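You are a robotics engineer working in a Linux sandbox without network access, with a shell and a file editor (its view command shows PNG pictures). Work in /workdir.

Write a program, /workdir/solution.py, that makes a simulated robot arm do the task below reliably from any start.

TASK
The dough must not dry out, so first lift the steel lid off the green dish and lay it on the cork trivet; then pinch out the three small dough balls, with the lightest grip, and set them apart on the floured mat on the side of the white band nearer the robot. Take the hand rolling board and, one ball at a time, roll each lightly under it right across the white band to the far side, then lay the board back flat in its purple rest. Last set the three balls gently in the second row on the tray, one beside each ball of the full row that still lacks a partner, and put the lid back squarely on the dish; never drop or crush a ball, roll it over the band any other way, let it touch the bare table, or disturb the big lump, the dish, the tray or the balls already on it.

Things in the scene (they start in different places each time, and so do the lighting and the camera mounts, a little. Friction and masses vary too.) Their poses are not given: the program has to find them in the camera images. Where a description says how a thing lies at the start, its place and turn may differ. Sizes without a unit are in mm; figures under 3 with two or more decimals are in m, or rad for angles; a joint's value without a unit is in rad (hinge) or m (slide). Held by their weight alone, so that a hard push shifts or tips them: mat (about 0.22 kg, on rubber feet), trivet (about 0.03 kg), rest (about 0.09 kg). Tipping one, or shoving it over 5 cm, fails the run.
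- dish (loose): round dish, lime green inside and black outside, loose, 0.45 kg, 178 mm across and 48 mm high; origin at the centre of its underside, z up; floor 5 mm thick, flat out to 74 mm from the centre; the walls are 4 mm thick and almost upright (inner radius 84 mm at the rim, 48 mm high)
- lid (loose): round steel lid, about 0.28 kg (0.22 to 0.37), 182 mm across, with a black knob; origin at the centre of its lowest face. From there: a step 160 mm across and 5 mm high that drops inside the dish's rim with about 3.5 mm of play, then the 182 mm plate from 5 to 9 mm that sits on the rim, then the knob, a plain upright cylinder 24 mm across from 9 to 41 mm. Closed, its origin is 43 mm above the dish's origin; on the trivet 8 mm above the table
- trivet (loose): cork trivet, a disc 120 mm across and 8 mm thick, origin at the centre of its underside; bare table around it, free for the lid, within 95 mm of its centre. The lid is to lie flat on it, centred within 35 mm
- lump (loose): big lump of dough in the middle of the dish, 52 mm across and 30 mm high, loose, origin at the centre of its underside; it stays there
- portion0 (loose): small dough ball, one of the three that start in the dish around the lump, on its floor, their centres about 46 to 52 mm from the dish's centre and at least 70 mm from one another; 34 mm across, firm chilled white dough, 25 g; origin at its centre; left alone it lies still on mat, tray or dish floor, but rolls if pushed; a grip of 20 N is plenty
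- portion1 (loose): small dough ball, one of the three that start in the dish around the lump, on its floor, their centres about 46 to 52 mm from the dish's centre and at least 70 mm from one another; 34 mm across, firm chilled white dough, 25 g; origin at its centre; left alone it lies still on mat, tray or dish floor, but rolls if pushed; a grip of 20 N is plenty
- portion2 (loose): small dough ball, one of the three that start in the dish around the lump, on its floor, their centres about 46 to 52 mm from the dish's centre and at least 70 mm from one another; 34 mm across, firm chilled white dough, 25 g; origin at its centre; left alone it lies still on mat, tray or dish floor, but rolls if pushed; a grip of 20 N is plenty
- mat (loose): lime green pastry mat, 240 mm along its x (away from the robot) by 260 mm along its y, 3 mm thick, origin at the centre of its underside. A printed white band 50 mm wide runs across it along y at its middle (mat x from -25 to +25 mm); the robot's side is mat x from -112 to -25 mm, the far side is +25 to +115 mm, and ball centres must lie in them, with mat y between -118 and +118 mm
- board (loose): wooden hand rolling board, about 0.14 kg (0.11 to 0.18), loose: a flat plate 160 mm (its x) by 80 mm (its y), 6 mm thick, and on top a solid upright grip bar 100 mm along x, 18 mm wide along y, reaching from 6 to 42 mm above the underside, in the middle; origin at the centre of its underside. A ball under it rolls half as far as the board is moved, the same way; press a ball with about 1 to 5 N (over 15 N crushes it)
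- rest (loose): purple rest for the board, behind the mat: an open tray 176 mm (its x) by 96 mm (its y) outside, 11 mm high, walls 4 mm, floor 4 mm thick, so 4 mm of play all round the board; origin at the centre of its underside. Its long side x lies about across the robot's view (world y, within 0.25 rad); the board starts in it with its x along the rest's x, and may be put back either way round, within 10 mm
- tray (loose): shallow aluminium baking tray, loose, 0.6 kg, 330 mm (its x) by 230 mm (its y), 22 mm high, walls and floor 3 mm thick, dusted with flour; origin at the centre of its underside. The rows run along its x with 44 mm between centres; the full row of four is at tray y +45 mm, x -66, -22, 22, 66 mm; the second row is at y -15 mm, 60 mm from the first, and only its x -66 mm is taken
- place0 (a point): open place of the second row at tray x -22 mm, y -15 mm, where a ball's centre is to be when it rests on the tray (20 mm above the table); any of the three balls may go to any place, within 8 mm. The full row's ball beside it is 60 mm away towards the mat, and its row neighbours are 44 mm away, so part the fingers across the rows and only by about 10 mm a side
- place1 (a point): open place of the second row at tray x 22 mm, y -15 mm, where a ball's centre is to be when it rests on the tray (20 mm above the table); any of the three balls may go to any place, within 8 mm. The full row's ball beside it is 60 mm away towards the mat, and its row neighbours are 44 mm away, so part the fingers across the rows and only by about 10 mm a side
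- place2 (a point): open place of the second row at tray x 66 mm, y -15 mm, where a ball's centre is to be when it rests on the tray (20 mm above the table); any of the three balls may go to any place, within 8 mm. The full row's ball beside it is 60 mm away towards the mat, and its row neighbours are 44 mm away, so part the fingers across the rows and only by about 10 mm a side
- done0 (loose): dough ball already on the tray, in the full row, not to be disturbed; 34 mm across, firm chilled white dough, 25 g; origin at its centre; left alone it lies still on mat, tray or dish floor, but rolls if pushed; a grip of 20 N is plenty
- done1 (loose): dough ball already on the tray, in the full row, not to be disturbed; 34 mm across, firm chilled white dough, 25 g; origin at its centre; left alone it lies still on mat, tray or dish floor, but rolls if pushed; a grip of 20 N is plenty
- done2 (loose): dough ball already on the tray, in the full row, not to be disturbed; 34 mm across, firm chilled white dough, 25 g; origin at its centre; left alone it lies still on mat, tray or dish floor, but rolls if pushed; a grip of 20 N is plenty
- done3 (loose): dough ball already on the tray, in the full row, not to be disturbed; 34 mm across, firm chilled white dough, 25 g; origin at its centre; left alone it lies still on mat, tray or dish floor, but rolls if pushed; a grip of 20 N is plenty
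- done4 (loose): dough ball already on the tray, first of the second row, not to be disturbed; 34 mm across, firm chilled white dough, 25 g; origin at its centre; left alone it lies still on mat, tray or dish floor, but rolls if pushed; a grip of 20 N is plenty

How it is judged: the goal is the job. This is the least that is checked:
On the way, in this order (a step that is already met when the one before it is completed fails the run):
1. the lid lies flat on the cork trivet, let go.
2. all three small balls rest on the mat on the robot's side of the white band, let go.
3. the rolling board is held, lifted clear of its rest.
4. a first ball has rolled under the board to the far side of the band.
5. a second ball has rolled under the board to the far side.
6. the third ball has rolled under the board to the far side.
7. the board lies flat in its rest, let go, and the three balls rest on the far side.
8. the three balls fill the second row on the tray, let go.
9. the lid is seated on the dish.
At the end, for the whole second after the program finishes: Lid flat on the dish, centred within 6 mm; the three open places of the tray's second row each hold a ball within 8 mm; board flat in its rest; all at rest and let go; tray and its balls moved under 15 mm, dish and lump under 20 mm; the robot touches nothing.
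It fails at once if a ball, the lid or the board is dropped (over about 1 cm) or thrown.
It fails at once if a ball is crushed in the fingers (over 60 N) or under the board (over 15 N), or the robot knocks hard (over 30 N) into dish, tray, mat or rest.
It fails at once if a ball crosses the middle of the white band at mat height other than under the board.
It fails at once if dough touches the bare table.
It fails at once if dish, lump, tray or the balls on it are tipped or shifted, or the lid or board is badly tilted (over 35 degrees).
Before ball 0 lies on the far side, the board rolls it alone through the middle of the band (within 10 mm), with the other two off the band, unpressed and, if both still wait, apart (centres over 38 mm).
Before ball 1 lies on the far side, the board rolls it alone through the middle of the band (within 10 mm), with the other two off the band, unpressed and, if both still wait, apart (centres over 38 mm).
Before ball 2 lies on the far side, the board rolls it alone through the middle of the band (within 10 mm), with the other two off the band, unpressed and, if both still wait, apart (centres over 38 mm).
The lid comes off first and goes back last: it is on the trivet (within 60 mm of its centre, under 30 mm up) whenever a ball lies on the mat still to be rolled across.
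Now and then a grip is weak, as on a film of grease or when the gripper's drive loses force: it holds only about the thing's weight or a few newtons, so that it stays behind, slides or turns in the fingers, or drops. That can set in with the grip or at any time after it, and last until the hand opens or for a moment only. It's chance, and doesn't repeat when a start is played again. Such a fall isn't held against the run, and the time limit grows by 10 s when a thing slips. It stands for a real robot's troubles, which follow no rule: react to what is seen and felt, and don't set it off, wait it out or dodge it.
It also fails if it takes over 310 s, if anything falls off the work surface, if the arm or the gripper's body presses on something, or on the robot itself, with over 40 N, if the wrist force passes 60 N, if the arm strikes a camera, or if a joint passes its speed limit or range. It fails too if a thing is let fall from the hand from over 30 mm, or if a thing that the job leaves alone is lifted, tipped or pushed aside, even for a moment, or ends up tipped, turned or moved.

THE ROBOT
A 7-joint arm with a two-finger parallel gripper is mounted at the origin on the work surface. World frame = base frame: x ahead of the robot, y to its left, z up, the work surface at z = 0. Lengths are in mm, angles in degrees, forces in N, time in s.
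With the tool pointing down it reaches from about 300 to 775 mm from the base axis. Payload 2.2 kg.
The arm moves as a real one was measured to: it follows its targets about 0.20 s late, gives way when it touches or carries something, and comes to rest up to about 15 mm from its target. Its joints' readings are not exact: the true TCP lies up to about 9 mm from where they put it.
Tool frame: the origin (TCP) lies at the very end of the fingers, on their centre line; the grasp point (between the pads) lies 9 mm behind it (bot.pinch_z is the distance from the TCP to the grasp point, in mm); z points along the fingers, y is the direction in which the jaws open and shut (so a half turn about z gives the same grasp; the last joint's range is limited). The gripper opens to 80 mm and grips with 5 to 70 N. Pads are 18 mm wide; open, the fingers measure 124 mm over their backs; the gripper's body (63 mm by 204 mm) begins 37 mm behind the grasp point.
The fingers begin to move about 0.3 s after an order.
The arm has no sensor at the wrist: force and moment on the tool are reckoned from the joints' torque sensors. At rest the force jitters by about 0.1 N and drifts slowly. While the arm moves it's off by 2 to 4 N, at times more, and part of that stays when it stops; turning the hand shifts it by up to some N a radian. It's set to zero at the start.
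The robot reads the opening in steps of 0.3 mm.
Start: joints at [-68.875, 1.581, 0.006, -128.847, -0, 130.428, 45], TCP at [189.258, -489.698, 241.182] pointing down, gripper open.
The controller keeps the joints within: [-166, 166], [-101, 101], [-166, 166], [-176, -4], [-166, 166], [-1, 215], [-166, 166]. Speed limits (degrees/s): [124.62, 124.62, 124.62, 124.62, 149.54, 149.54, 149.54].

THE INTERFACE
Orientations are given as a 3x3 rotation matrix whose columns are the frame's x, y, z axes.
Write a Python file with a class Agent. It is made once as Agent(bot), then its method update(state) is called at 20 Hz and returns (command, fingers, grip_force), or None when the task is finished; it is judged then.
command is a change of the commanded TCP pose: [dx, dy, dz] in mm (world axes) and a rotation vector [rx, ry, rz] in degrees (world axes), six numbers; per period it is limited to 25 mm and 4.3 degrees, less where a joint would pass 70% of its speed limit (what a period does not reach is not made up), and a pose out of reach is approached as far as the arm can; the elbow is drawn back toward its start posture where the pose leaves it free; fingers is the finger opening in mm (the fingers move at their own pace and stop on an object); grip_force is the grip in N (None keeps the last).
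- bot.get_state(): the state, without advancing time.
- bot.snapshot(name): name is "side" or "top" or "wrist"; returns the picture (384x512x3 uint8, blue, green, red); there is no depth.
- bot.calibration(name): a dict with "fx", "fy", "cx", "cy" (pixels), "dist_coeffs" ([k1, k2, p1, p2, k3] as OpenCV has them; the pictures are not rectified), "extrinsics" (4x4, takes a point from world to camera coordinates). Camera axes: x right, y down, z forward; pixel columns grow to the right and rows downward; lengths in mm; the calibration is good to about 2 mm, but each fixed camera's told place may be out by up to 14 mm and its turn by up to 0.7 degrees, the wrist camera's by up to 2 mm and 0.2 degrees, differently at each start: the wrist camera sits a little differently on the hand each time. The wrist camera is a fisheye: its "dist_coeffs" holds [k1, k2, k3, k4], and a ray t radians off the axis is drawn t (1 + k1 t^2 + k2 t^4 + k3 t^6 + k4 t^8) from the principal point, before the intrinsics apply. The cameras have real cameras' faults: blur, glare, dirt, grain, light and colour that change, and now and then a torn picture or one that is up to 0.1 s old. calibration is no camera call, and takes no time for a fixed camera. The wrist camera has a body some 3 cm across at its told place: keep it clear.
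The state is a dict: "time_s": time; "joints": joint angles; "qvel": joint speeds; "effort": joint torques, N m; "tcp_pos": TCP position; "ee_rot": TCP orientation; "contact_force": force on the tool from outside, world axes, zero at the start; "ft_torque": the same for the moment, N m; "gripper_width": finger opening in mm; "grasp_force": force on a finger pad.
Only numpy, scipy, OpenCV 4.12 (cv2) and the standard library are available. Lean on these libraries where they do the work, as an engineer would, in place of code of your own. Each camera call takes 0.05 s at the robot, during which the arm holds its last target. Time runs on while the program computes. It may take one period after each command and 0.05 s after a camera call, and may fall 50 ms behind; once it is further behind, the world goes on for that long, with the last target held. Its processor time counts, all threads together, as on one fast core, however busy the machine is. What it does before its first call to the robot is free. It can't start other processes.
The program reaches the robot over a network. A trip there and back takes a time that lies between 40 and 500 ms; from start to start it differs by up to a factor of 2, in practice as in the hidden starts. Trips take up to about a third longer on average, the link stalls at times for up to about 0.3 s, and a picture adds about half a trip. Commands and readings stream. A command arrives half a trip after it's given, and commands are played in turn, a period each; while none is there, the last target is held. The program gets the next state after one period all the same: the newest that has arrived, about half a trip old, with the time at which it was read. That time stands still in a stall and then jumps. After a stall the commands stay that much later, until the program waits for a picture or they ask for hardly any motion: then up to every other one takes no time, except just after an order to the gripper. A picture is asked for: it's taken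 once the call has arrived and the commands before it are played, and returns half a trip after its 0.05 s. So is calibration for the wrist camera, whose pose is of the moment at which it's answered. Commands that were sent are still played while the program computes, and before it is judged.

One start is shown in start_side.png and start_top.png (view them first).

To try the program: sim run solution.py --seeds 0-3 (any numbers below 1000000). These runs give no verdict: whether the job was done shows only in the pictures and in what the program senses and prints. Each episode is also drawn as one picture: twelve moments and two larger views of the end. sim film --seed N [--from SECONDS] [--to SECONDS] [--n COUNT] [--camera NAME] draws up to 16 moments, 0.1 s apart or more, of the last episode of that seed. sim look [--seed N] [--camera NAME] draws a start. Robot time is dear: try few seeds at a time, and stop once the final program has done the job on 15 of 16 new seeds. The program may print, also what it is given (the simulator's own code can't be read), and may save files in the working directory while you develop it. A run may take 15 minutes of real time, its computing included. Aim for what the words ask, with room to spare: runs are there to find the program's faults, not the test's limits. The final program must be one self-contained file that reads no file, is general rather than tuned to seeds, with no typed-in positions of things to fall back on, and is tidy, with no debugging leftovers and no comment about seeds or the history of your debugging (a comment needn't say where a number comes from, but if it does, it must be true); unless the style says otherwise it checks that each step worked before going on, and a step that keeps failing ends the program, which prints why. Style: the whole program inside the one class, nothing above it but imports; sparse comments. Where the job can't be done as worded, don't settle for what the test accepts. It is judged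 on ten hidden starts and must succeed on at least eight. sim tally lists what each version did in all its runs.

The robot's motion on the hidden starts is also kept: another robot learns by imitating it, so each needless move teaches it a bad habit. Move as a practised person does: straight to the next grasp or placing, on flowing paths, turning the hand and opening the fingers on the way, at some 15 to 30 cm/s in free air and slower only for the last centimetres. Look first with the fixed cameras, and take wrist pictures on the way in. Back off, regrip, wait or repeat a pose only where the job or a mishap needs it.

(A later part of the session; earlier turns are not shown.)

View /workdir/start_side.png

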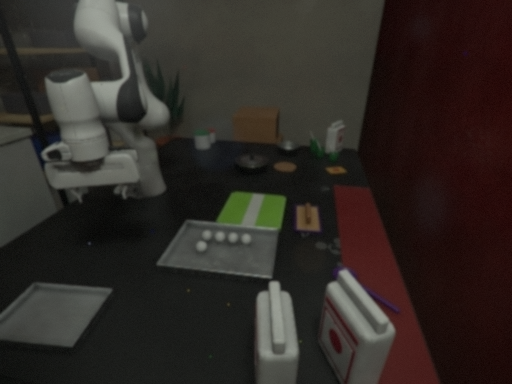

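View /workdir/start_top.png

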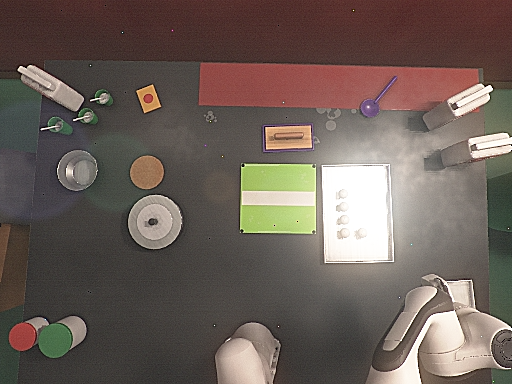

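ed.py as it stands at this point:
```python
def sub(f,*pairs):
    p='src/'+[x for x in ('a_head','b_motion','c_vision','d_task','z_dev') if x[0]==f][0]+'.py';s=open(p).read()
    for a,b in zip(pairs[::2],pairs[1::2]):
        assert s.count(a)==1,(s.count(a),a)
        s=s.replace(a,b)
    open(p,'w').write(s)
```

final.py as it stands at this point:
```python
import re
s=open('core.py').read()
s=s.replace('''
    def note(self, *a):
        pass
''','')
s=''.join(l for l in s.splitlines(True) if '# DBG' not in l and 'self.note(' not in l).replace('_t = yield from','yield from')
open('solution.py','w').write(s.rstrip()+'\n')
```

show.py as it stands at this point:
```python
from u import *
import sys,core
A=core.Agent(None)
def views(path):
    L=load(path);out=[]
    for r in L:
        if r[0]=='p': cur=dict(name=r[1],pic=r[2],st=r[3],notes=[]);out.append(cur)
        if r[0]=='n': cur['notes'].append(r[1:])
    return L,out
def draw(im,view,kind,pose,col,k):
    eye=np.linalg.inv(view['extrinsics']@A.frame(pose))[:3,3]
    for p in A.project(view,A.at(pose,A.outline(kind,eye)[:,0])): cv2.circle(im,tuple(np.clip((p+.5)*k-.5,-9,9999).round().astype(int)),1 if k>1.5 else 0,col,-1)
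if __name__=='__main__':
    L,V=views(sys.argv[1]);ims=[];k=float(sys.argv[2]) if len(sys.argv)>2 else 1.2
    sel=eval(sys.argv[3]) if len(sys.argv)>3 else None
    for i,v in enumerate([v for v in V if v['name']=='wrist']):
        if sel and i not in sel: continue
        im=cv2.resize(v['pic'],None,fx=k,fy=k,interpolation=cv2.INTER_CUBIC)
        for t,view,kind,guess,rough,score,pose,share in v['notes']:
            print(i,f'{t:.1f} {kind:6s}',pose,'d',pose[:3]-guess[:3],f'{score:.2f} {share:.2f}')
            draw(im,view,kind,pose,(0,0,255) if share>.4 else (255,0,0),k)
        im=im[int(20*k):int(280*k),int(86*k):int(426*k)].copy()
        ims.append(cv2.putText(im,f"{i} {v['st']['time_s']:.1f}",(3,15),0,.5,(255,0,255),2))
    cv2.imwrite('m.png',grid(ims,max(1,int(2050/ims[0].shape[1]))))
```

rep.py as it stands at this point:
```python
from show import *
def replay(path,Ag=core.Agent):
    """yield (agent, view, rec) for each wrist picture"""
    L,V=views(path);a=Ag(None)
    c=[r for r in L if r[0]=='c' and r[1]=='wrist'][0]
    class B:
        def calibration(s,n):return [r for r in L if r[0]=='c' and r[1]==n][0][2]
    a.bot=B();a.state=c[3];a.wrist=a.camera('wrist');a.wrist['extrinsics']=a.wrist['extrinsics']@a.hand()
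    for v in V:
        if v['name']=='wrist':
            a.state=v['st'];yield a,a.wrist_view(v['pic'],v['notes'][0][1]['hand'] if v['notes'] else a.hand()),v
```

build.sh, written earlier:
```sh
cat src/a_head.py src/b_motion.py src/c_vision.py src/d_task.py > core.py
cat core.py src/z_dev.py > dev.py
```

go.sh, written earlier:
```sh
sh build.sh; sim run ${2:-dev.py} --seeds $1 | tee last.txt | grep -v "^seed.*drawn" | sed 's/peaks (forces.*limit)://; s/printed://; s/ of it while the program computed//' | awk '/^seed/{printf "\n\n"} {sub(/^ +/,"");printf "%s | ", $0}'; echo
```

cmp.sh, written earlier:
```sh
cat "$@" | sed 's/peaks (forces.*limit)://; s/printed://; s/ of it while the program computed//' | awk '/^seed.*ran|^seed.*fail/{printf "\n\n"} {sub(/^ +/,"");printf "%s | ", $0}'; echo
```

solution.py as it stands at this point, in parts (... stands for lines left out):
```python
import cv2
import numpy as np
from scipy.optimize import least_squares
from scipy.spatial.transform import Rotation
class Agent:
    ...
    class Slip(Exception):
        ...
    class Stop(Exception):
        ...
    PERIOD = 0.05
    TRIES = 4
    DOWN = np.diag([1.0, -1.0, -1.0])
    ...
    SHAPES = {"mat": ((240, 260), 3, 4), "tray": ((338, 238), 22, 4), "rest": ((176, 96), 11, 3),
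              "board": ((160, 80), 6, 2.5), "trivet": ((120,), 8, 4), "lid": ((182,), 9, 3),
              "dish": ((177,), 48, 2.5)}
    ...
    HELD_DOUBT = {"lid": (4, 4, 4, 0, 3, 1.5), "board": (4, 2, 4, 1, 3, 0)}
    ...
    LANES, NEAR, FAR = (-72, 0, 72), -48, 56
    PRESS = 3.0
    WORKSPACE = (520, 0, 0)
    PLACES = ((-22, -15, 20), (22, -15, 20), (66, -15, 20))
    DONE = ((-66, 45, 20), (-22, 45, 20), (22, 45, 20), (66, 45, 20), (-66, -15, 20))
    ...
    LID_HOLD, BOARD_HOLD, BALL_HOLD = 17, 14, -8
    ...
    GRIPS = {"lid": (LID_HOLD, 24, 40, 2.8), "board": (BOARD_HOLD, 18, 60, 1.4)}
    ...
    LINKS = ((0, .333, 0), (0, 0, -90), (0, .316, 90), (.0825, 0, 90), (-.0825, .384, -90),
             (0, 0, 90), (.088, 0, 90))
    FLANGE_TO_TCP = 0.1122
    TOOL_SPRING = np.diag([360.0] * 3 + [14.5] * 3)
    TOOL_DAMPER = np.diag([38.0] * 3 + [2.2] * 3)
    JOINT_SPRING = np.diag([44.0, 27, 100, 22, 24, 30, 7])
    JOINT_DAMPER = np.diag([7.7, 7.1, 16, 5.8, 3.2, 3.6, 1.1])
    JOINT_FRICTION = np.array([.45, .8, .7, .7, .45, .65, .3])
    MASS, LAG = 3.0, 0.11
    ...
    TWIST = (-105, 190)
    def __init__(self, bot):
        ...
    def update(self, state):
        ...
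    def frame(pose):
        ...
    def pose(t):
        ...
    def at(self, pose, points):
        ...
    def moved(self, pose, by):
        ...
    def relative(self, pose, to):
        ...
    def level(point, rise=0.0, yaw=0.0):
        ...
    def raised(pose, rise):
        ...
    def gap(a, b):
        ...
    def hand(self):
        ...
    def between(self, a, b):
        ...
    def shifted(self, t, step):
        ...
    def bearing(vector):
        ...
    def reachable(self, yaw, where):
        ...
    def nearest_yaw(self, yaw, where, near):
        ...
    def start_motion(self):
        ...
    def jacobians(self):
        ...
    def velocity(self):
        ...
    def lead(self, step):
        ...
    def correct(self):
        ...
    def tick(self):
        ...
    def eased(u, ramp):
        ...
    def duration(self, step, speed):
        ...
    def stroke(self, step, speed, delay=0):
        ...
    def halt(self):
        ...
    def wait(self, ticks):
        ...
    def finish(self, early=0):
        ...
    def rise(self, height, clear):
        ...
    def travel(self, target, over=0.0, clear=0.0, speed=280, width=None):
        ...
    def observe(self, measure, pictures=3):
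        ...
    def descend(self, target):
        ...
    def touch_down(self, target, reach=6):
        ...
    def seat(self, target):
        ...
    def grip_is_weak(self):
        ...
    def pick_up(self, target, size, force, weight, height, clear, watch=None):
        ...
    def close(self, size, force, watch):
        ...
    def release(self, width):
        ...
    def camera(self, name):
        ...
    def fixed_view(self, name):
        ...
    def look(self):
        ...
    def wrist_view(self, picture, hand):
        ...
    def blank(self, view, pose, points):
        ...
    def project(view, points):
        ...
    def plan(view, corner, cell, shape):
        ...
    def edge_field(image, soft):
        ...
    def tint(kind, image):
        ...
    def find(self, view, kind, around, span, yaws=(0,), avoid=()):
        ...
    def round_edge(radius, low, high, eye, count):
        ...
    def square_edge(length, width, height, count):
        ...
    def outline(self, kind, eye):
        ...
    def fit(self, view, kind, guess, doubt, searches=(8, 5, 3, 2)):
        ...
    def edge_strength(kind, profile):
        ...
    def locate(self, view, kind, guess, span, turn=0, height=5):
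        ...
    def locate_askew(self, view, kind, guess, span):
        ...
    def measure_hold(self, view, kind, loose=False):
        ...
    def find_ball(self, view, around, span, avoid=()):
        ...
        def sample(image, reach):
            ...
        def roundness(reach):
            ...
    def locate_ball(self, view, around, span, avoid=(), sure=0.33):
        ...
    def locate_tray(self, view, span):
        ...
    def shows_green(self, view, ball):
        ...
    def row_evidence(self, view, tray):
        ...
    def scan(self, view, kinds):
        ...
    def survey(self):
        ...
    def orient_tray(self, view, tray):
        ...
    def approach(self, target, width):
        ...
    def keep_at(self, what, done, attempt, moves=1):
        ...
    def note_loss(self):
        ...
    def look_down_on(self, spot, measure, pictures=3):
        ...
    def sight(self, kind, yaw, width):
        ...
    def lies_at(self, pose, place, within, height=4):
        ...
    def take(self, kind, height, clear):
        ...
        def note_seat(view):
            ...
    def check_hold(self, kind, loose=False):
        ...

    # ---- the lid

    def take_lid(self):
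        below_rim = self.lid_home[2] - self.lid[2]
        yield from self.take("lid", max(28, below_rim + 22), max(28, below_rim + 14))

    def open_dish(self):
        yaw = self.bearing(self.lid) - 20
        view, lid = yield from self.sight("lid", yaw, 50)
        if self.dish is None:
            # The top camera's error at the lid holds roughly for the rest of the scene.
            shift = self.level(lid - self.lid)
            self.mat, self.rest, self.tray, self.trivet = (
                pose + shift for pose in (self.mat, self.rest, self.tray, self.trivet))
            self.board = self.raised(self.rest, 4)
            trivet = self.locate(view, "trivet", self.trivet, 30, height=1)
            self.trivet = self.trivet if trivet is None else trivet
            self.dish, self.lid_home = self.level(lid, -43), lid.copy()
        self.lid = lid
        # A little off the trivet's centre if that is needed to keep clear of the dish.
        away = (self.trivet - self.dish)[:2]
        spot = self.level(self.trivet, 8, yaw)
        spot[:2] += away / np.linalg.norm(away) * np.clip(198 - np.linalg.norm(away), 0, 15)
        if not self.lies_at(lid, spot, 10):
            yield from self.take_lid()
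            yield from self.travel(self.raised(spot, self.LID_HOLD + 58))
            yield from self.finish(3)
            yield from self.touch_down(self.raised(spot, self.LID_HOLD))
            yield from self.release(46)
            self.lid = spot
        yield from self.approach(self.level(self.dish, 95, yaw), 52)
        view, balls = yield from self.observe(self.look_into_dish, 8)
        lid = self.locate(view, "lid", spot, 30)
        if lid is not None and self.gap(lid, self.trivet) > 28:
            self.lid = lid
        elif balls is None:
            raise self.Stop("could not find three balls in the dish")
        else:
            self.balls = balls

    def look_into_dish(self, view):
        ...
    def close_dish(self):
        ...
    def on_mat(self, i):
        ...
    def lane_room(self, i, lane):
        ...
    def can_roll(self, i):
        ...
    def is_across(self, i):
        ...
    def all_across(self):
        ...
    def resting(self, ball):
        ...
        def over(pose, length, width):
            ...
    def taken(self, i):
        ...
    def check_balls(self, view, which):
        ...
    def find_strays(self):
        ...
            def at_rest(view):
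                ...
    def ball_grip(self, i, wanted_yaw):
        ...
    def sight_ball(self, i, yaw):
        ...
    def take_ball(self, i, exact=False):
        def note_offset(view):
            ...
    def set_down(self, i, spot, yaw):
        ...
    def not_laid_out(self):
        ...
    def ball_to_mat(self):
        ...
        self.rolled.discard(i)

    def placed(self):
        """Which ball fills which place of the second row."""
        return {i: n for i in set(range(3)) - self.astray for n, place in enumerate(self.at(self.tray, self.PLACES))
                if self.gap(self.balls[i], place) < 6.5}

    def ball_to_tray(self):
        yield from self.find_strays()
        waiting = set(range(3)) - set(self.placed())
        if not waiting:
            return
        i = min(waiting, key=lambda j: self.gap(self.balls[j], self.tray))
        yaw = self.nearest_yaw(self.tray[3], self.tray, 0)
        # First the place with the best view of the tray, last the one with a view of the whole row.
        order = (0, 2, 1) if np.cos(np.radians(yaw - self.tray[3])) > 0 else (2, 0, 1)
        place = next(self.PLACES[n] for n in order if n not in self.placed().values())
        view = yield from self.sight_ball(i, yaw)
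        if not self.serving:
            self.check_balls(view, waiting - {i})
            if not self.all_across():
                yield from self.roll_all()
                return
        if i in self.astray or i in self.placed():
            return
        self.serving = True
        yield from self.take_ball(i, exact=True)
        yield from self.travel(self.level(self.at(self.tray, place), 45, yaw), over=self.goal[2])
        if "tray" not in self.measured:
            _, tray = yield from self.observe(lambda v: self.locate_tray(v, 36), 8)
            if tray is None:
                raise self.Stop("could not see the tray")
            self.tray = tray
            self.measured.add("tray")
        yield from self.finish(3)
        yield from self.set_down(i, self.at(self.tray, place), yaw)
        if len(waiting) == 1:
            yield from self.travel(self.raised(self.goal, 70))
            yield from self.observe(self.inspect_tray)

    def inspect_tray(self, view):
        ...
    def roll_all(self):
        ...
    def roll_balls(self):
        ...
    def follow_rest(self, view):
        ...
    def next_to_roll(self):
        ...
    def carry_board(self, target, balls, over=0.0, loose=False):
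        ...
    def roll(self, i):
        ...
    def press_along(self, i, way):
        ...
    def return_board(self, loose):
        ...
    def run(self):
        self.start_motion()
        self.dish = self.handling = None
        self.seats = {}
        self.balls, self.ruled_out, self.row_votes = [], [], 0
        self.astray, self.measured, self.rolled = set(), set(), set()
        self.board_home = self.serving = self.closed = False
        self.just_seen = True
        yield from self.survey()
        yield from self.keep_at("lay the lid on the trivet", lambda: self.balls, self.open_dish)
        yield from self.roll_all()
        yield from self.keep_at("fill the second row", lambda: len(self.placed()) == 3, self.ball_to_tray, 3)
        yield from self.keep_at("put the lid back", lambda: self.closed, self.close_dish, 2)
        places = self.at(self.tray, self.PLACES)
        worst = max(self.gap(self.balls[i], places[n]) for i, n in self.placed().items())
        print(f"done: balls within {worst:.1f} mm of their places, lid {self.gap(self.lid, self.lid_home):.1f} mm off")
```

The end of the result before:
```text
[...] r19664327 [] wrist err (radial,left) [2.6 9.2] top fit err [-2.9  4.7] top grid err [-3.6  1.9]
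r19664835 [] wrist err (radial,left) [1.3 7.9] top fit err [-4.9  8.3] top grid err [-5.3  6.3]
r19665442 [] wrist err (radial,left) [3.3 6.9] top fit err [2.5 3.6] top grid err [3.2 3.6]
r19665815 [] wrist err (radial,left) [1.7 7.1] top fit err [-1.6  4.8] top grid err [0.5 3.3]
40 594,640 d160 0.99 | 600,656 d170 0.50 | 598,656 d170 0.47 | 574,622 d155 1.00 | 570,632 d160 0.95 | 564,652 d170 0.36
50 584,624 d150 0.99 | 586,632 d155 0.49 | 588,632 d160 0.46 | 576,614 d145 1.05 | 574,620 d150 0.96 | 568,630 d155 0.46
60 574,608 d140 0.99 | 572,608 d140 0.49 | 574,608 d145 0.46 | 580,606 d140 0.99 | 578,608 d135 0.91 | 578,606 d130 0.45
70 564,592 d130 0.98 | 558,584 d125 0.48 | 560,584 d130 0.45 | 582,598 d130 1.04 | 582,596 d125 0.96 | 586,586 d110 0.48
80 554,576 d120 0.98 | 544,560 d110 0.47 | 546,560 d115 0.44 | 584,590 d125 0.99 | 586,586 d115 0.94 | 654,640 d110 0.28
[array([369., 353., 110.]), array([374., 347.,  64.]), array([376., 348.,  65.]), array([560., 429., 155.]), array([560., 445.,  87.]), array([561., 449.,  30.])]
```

```bash
cd /workdir && python3 - <<'EOF'
from ed import sub
sub('d','''        # A little off the trivet's centre if that is needed to keep clear of the dish.
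        away = (self.trivet - self.dish)[:2]
        spot = self.level(self.trivet, 8, yaw)
        spot[:2] += away / np.linalg.norm(away) * np.clip(198 - np.linalg.norm(away), 0, 15)
''','''        spot = self.level(self.lid_spot(), 0, yaw)
''','''    def open_dish(self):
''','''    def lid_spot(self):
        """The lid barely fits the room round the trivet: keep it off the dish, and towards the open mat side."""
        away = self.level(self.trivet, 0, self.bearing(self.trivet - self.dish))
        outward = np.clip(189 - self.gap(self.trivet, self.dish), 0, 8)
        return self.at(away, [outward, 20 * np.sign(self.relative(self.mat, away)[1]), 8])

    def open_dish(self):
''')
EOF
sh build.sh; python3 final.py; awk 'length>120{print FILENAME": "FNR": "length}' solution.py; python3 -m pyflakes solution.py; sim run solution.py --seeds 100,12,44 > g0.txt; sh cmp.sh g0.txt; sim tally | tail -2; sim film --seed 100 --from 8.2 --to 11.2 --n 8 --camera wrist
```

```text


seed 100: ran (103.39 s, 0.67 s) | {'wrist_N': 4.31, 'joint_speed': 0.56} |  | done: balls within 2.2 mm of their places, lid 1.4 mm off | 

seed 12: ran (104.22 s, 0.42 s) | {'wrist_N': 5.39, 'joint_speed': 0.55} |  | done: balls within 4.4 mm of their places, lid 0.2 mm off | 

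seed 44: ran (105.62 s, 0.57 s) | {'wrist_N': 4.22, 'joint_speed': 0.54} |  | weak grip, taking it afresh | done: balls within 6.5 mm of their places, lid 0.5 mm off | seed 12 drawn, picture: /workdir/pics/film_55_12.png | seed 44 drawn, picture: /workdir/pics/film_55_44.png | seed 100 drawn, picture: /workdir/pics/film_55_100.png | 3 run | 
version 24, solution.py: 16 runs, on seeds 100-115; peak wrist force 8 N, highest fall 8 mm, largest shift of a thing to be left alone 70 mm
version 25, solution.py as it stands: 3 runs, on seeds 12,44,100; peak wrist force 5 N, highest fall 0 mm, largest shift of a thing to be left alone 8 mm
picture: /workdir/pics/part_9_100.png
```

```bash
cd /workdir && sim film --seed 12 --from 7.6 --to 11 --n 8 --camera wrist; sim film --seed 44 --from 7.6 --to 11 --n 8 --camera wrist;  sim film --seed 12 --from 0 --to 104 --n 2 --camera top; sim film --seed 44 --from 0 --to 105.5 --n 2 --camera top; sim film --seed 100 --from 0 --to 103 --n 2 --camera top; python3 - <<'EOF'
import cv2,numpy as np,glob,os
P=sorted(glob.glob('pics/part_*'),key=os.path.getmtime)[-6:];print(P)
I=[cv2.imread(p) for p in P];print([i.shape for i in I])
cv2.imwrite('m.png',np.vstack(I[:3]))
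cv2.imwrite('m2.png',np.vstack([np.hstack([i,np.clip(cv2.absdiff(i[:,:600],i[:,600:]).astype(int)*3,0,255).astype(np.uint8)]) for i in I[3:]]))
EOF
```

View /workdir/m.png

View /workdir/m2.png

```text
picture: /workdir/pics/part_10_12.png
picture: /workdir/pics/part_11_44.png
picture: /workdir/pics/part_12_12.png
picture: /workdir/pics/part_13_44.png
picture: /workdir/pics/part_14_100.png
['pics/part_9_100.png', 'pics/part_10_12.png', 'pics/part_11_44.png', 'pics/part_12_12.png', 'pics/part_13_44.png', 'pics/part_14_100.png']
[(900, 1200, 3), (900, 1200, 3), (900, 1200, 3), (450, 1200, 3), (450, 1200, 3), (450, 1200, 3)]
```

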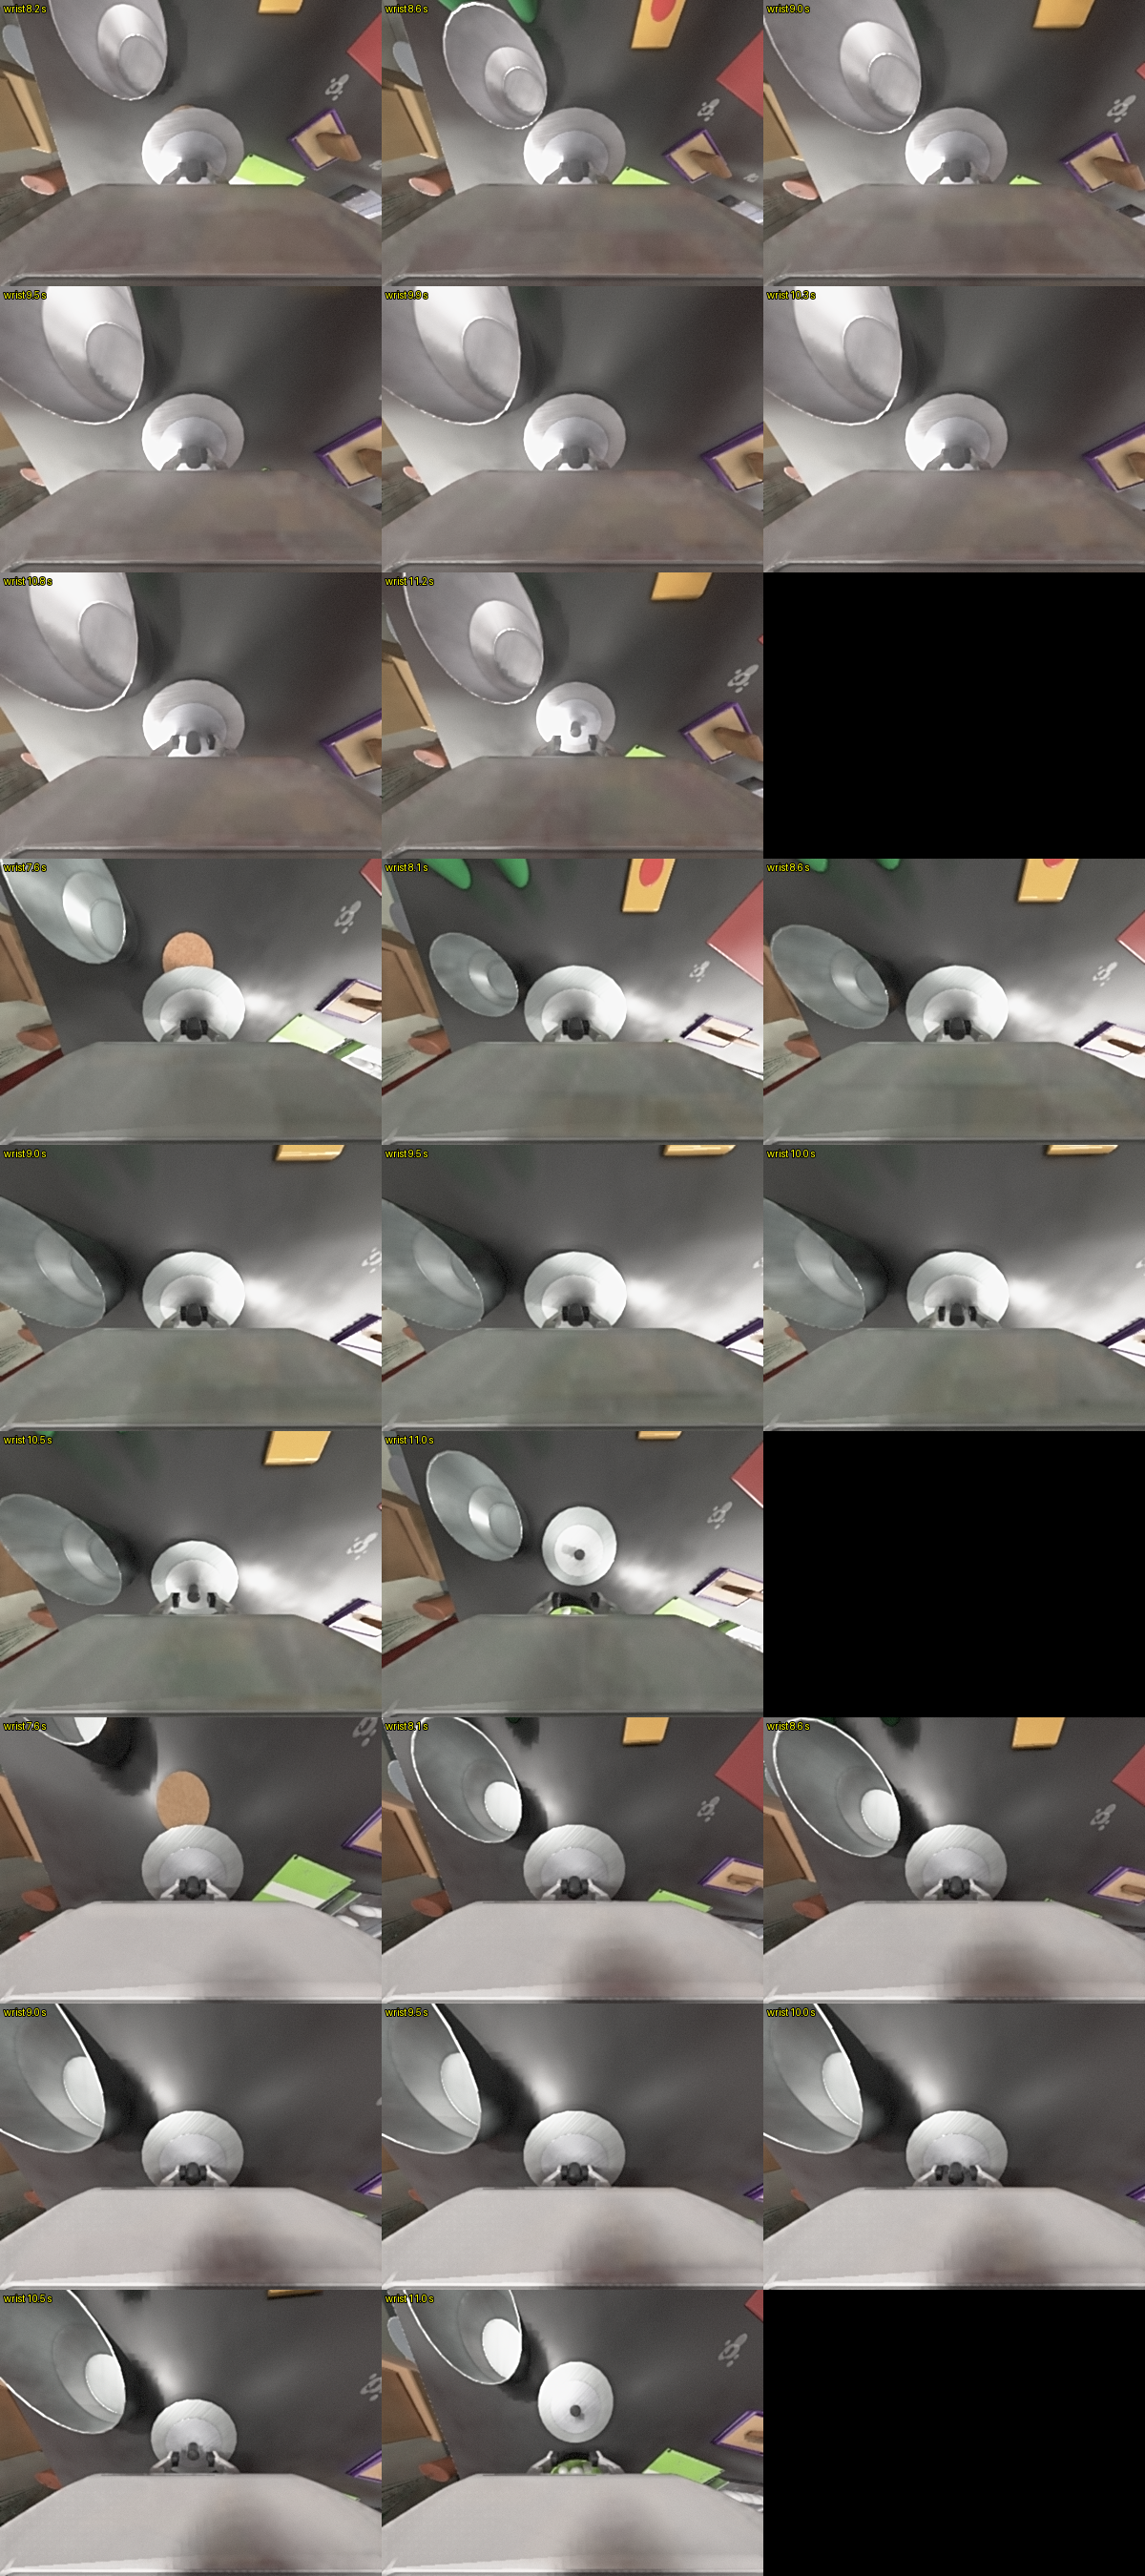

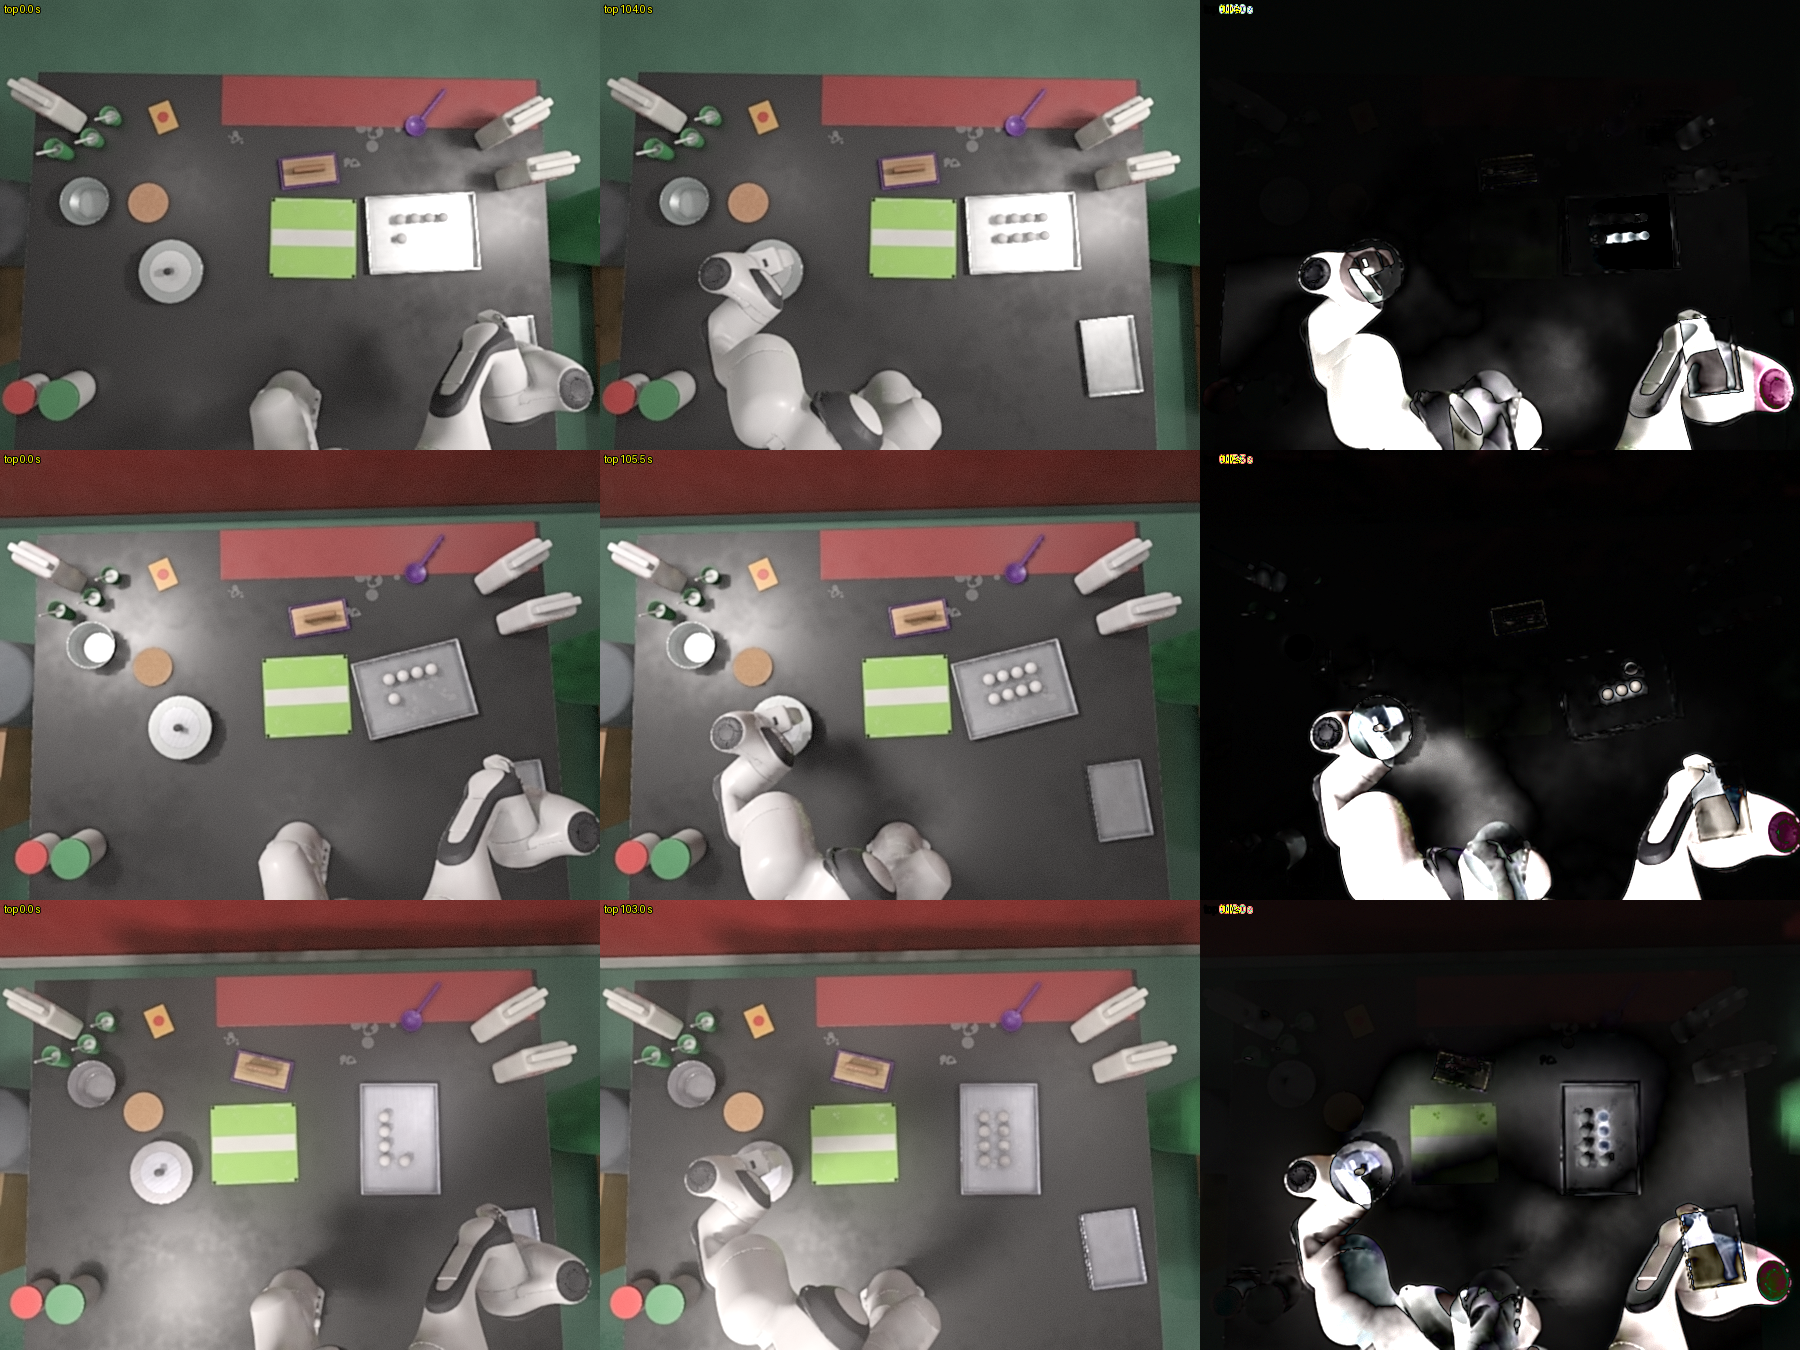

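```bash
cd /workdir && sh go.sh 44; L=$(grep -o 'd/r[0-9]*.pkl' last.txt); python3 show.py $L 2.5 "list(range(13,23))" | grep -v lid | tail -30;  cat > trayv.py <<'EOF'
from rep import *
import sys
ims=[]
for a,v,rec in replay(sys.argv[1]):
    n=rec['notes']
    if n and n[0][2]=='tray':
        im=cv2.resize(rec['pic'],None,fx=3,fy=3,interpolation=cv2.INTER_CUBIC)
        for t,view,kind,guess,rough,score,pose,share in n: draw(im,view,kind,pose,(0,0,255),3)
        ims.append(im[100:850,300:1250])
cv2.imwrite('m.png',grid(ims,2))
S=[r for r in load(sys.argv[1]) if r[0]=='s']
for a,b in zip(S,S[1:]):
    if 'set_down' in a[3] and 'ball_to_tray' in a[3] and ('release' in a[3])!=('release' in b[3]): print(round(a[1]['time_s'],1),a[3][-2:],a[2][:4].round(1),a[1]['tcp_pos'].round(1))
EOF
python3 trayv.py $L
```

View /workdir/m.png

```text


seed 44: ran (109.31 s, 0.49 s) | {'wrist_N': 3.78, 'joint_speed': 0.54} |  | LOG d/r21102679.pkl | [457.  -37.2   0.    1.5   0.    0. ] [691.  -82.1   0.   99.    0.    0. ] [560. 428.   0.   0.   0.   0.] [ 468.3 -361.3    0.   -78.2    0.     0. ] [373. 333.  43.   0.   0.   0.] 0.64843297 [] | seat seen [-1.3  1.3  0.7  0.  -1.2 -0.5] 0.94 | weak grip, taking it afresh | seat seen [ 1.5  1.6  0.9 -0.  -1.1 -0.5] 0.98 | touch 2.1 | touch 0.1 | touch -1.5 | touch -1.8 | seat seen [ 1.2  0.3 -0.1  0.   1.2 -0. ] 1.0 | hold [-1.7 -1.2 13.9 -0.1 -1.6  0. ] | btouch -0.8 | hold [-1.8 -1.2 13.9 -0.2 -1.9  0. ] | btouch -1.0 | hold [-1.8 -1.2 13.9 -0.2 -1.9  0. ] | btouch -0.9 | hold [-2.  -1.2 14.  -0.1 -1.7  0. ] | seat 0.4 | done balls [ 0.6  1.3  0.7  0.3  0.7 -0.5] | touch -0.8 | touch -1.2 | touch -1.1 | done balls [-0.  -1.5  4.1 -0.6 -0.6 -2.1] | tray [66.1 -9.3] | tray [-20.9 -13.1] | tray [ 22.4 -10.2] | lid [201.7  84.1 -33.7   0.    0.    0. ] | hold [ 1.8 -1.3 16.1  0.   1.3  1.3] | seat 3.9 | lid [ 1.  -2.   0.1  0.   0.   0. ] | done: balls within 5.7 mm of their places, lid 2.3 mm off | 1 run | 
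13 69.0 ball   [ 510.7 -109.1   24.6    0.     0.     0. ] d [ 0.8 -0.1  0. ] 0.95 1.00
13 69.0 ball   [504.5 -40.2  24.6   0.    0.    0. ] d [-1.4 -3.1  0. ] 0.87 0.96
13 69.0 ball   [503.7  34.8  24.6   0.    0.    0. ] d [0. 0. 0.] 0.00 0.00
14 70.4 ball   [ 510.7 -108.4   24.6    0.     0.     0. ] d [-0.   0.7  0. ] 0.94 0.92
15 72.8 tray   [ 463.1 -370.2    5.4  -77.    -0.6   -0. ] d [ -4.7 -13.3   2.4] 0.73 1.00
15 72.8 ball   [ 491.5 -295.    25.     0.     0.     0. ] d [-0.6  0.5  0. ] 0.33 0.81
15 72.8 ball   [ 502.6 -337.1   25.     0.     0.     0. ] d [0.6 1.3 0. ] 0.51 0.69
15 72.8 ball   [ 512.5 -380.9   25.     0.     0.     0. ] d [0.7 0.3 0. ] 0.72 0.94
15 72.8 ball   [ 522.4 -424.6   25.     0.     0.     0. ] d [ 0.7 -0.5  0. ] 0.74 0.94
15 72.8 ball   [ 434.8 -309.5   25.     0.     0.     0. ] d [ 1.1 -0.5  0. ] 0.34 0.67
16 77.1 ball   [506.5 -39.3  24.6   0.    0.    0. ] d [ 0.6 -2.2  0. ] 0.94 0.92
17 78.5 ball   [505.9 -38.6  24.6   0.    0.    0. ] d [-0.6  0.7  0. ] 0.80 1.00
18 86.3 ball   [506.7  33.   24.6   0.    0.    0. ] d [ 3.  -1.8  0. ] 0.94 0.97
19 87.7 ball   [506.2  33.7  24.6   0.    0.    0. ] d [-0.6  0.8  0. ] 0.85 1.00
20 93.3 tray   [ 460.7 -370.2    3.9  -77.2   -1.    -0.6] d [-3.  -0.4 -1.1] 0.58 0.98
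20 93.3 ball   [ 482.1 -301.4   24.4    0.     0.     0. ] d [-8. -6.  0.] 0.12 0.00
20 93.3 ball   [ 499.8 -338.3   24.4    0.     0.     0. ] d [0. 0. 0.] 0.27 0.00
20 93.3 ball   [ 509.6 -382.7   24.4    0.     0.     0. ] d [-0.  -1.5  0. ] 0.74 0.97
20 93.3 ball   [ 523.4 -424.7   24.4    0.     0.     0. ] d [ 4.1 -0.6  0. ] 0.55 0.92
20 93.3 ball   [ 430.9 -310.8   24.4    0.     0.     0. ] d [-0.6 -2.1  0. ] 0.69 0.95
20 93.3 ball   [ 466.4 -437.3   24.4    0.     0.     0. ] d [5.6 1.2 0. ] 0.78 0.89
20 93.3 ball   [ 443.5 -353.3   24.4    0.     0.     0. ] d [ 2.1 -0.7  0. ] 0.74 0.81
20 93.3 ball   [ 455.9 -394.9   24.4    0.     0.     0. ] d [4.8 0.7 0. ] 0.61 0.86
74.2 ['set_down', 'touch_down'] [ 444.3 -352.2   12.   -78.2] [ 444.4 -352.    16.3]
74.7 ['set_down', 'release'] [ 444.3 -352.2   15.2  -78.2] [ 445.1 -352.6   16.5]
82.4 ['set_down', 'touch_down'] [ 464.2 -438.7   12.   -77. ] [ 464.9 -438.1   16.3]
82.9 ['set_down', 'release'] [ 464.2 -438.7   14.8  -77. ] [ 465.6 -438.5   16.2]
91.7 ['set_down', 'touch_down'] [ 454.4 -396.1   12.   -77. ] [ 455.2 -395.2   16.3]
92.2 ['set_down', 'release'] [ 454.4 -396.1   14.9  -77. ] [ 455.9 -395.7   16.3]
```

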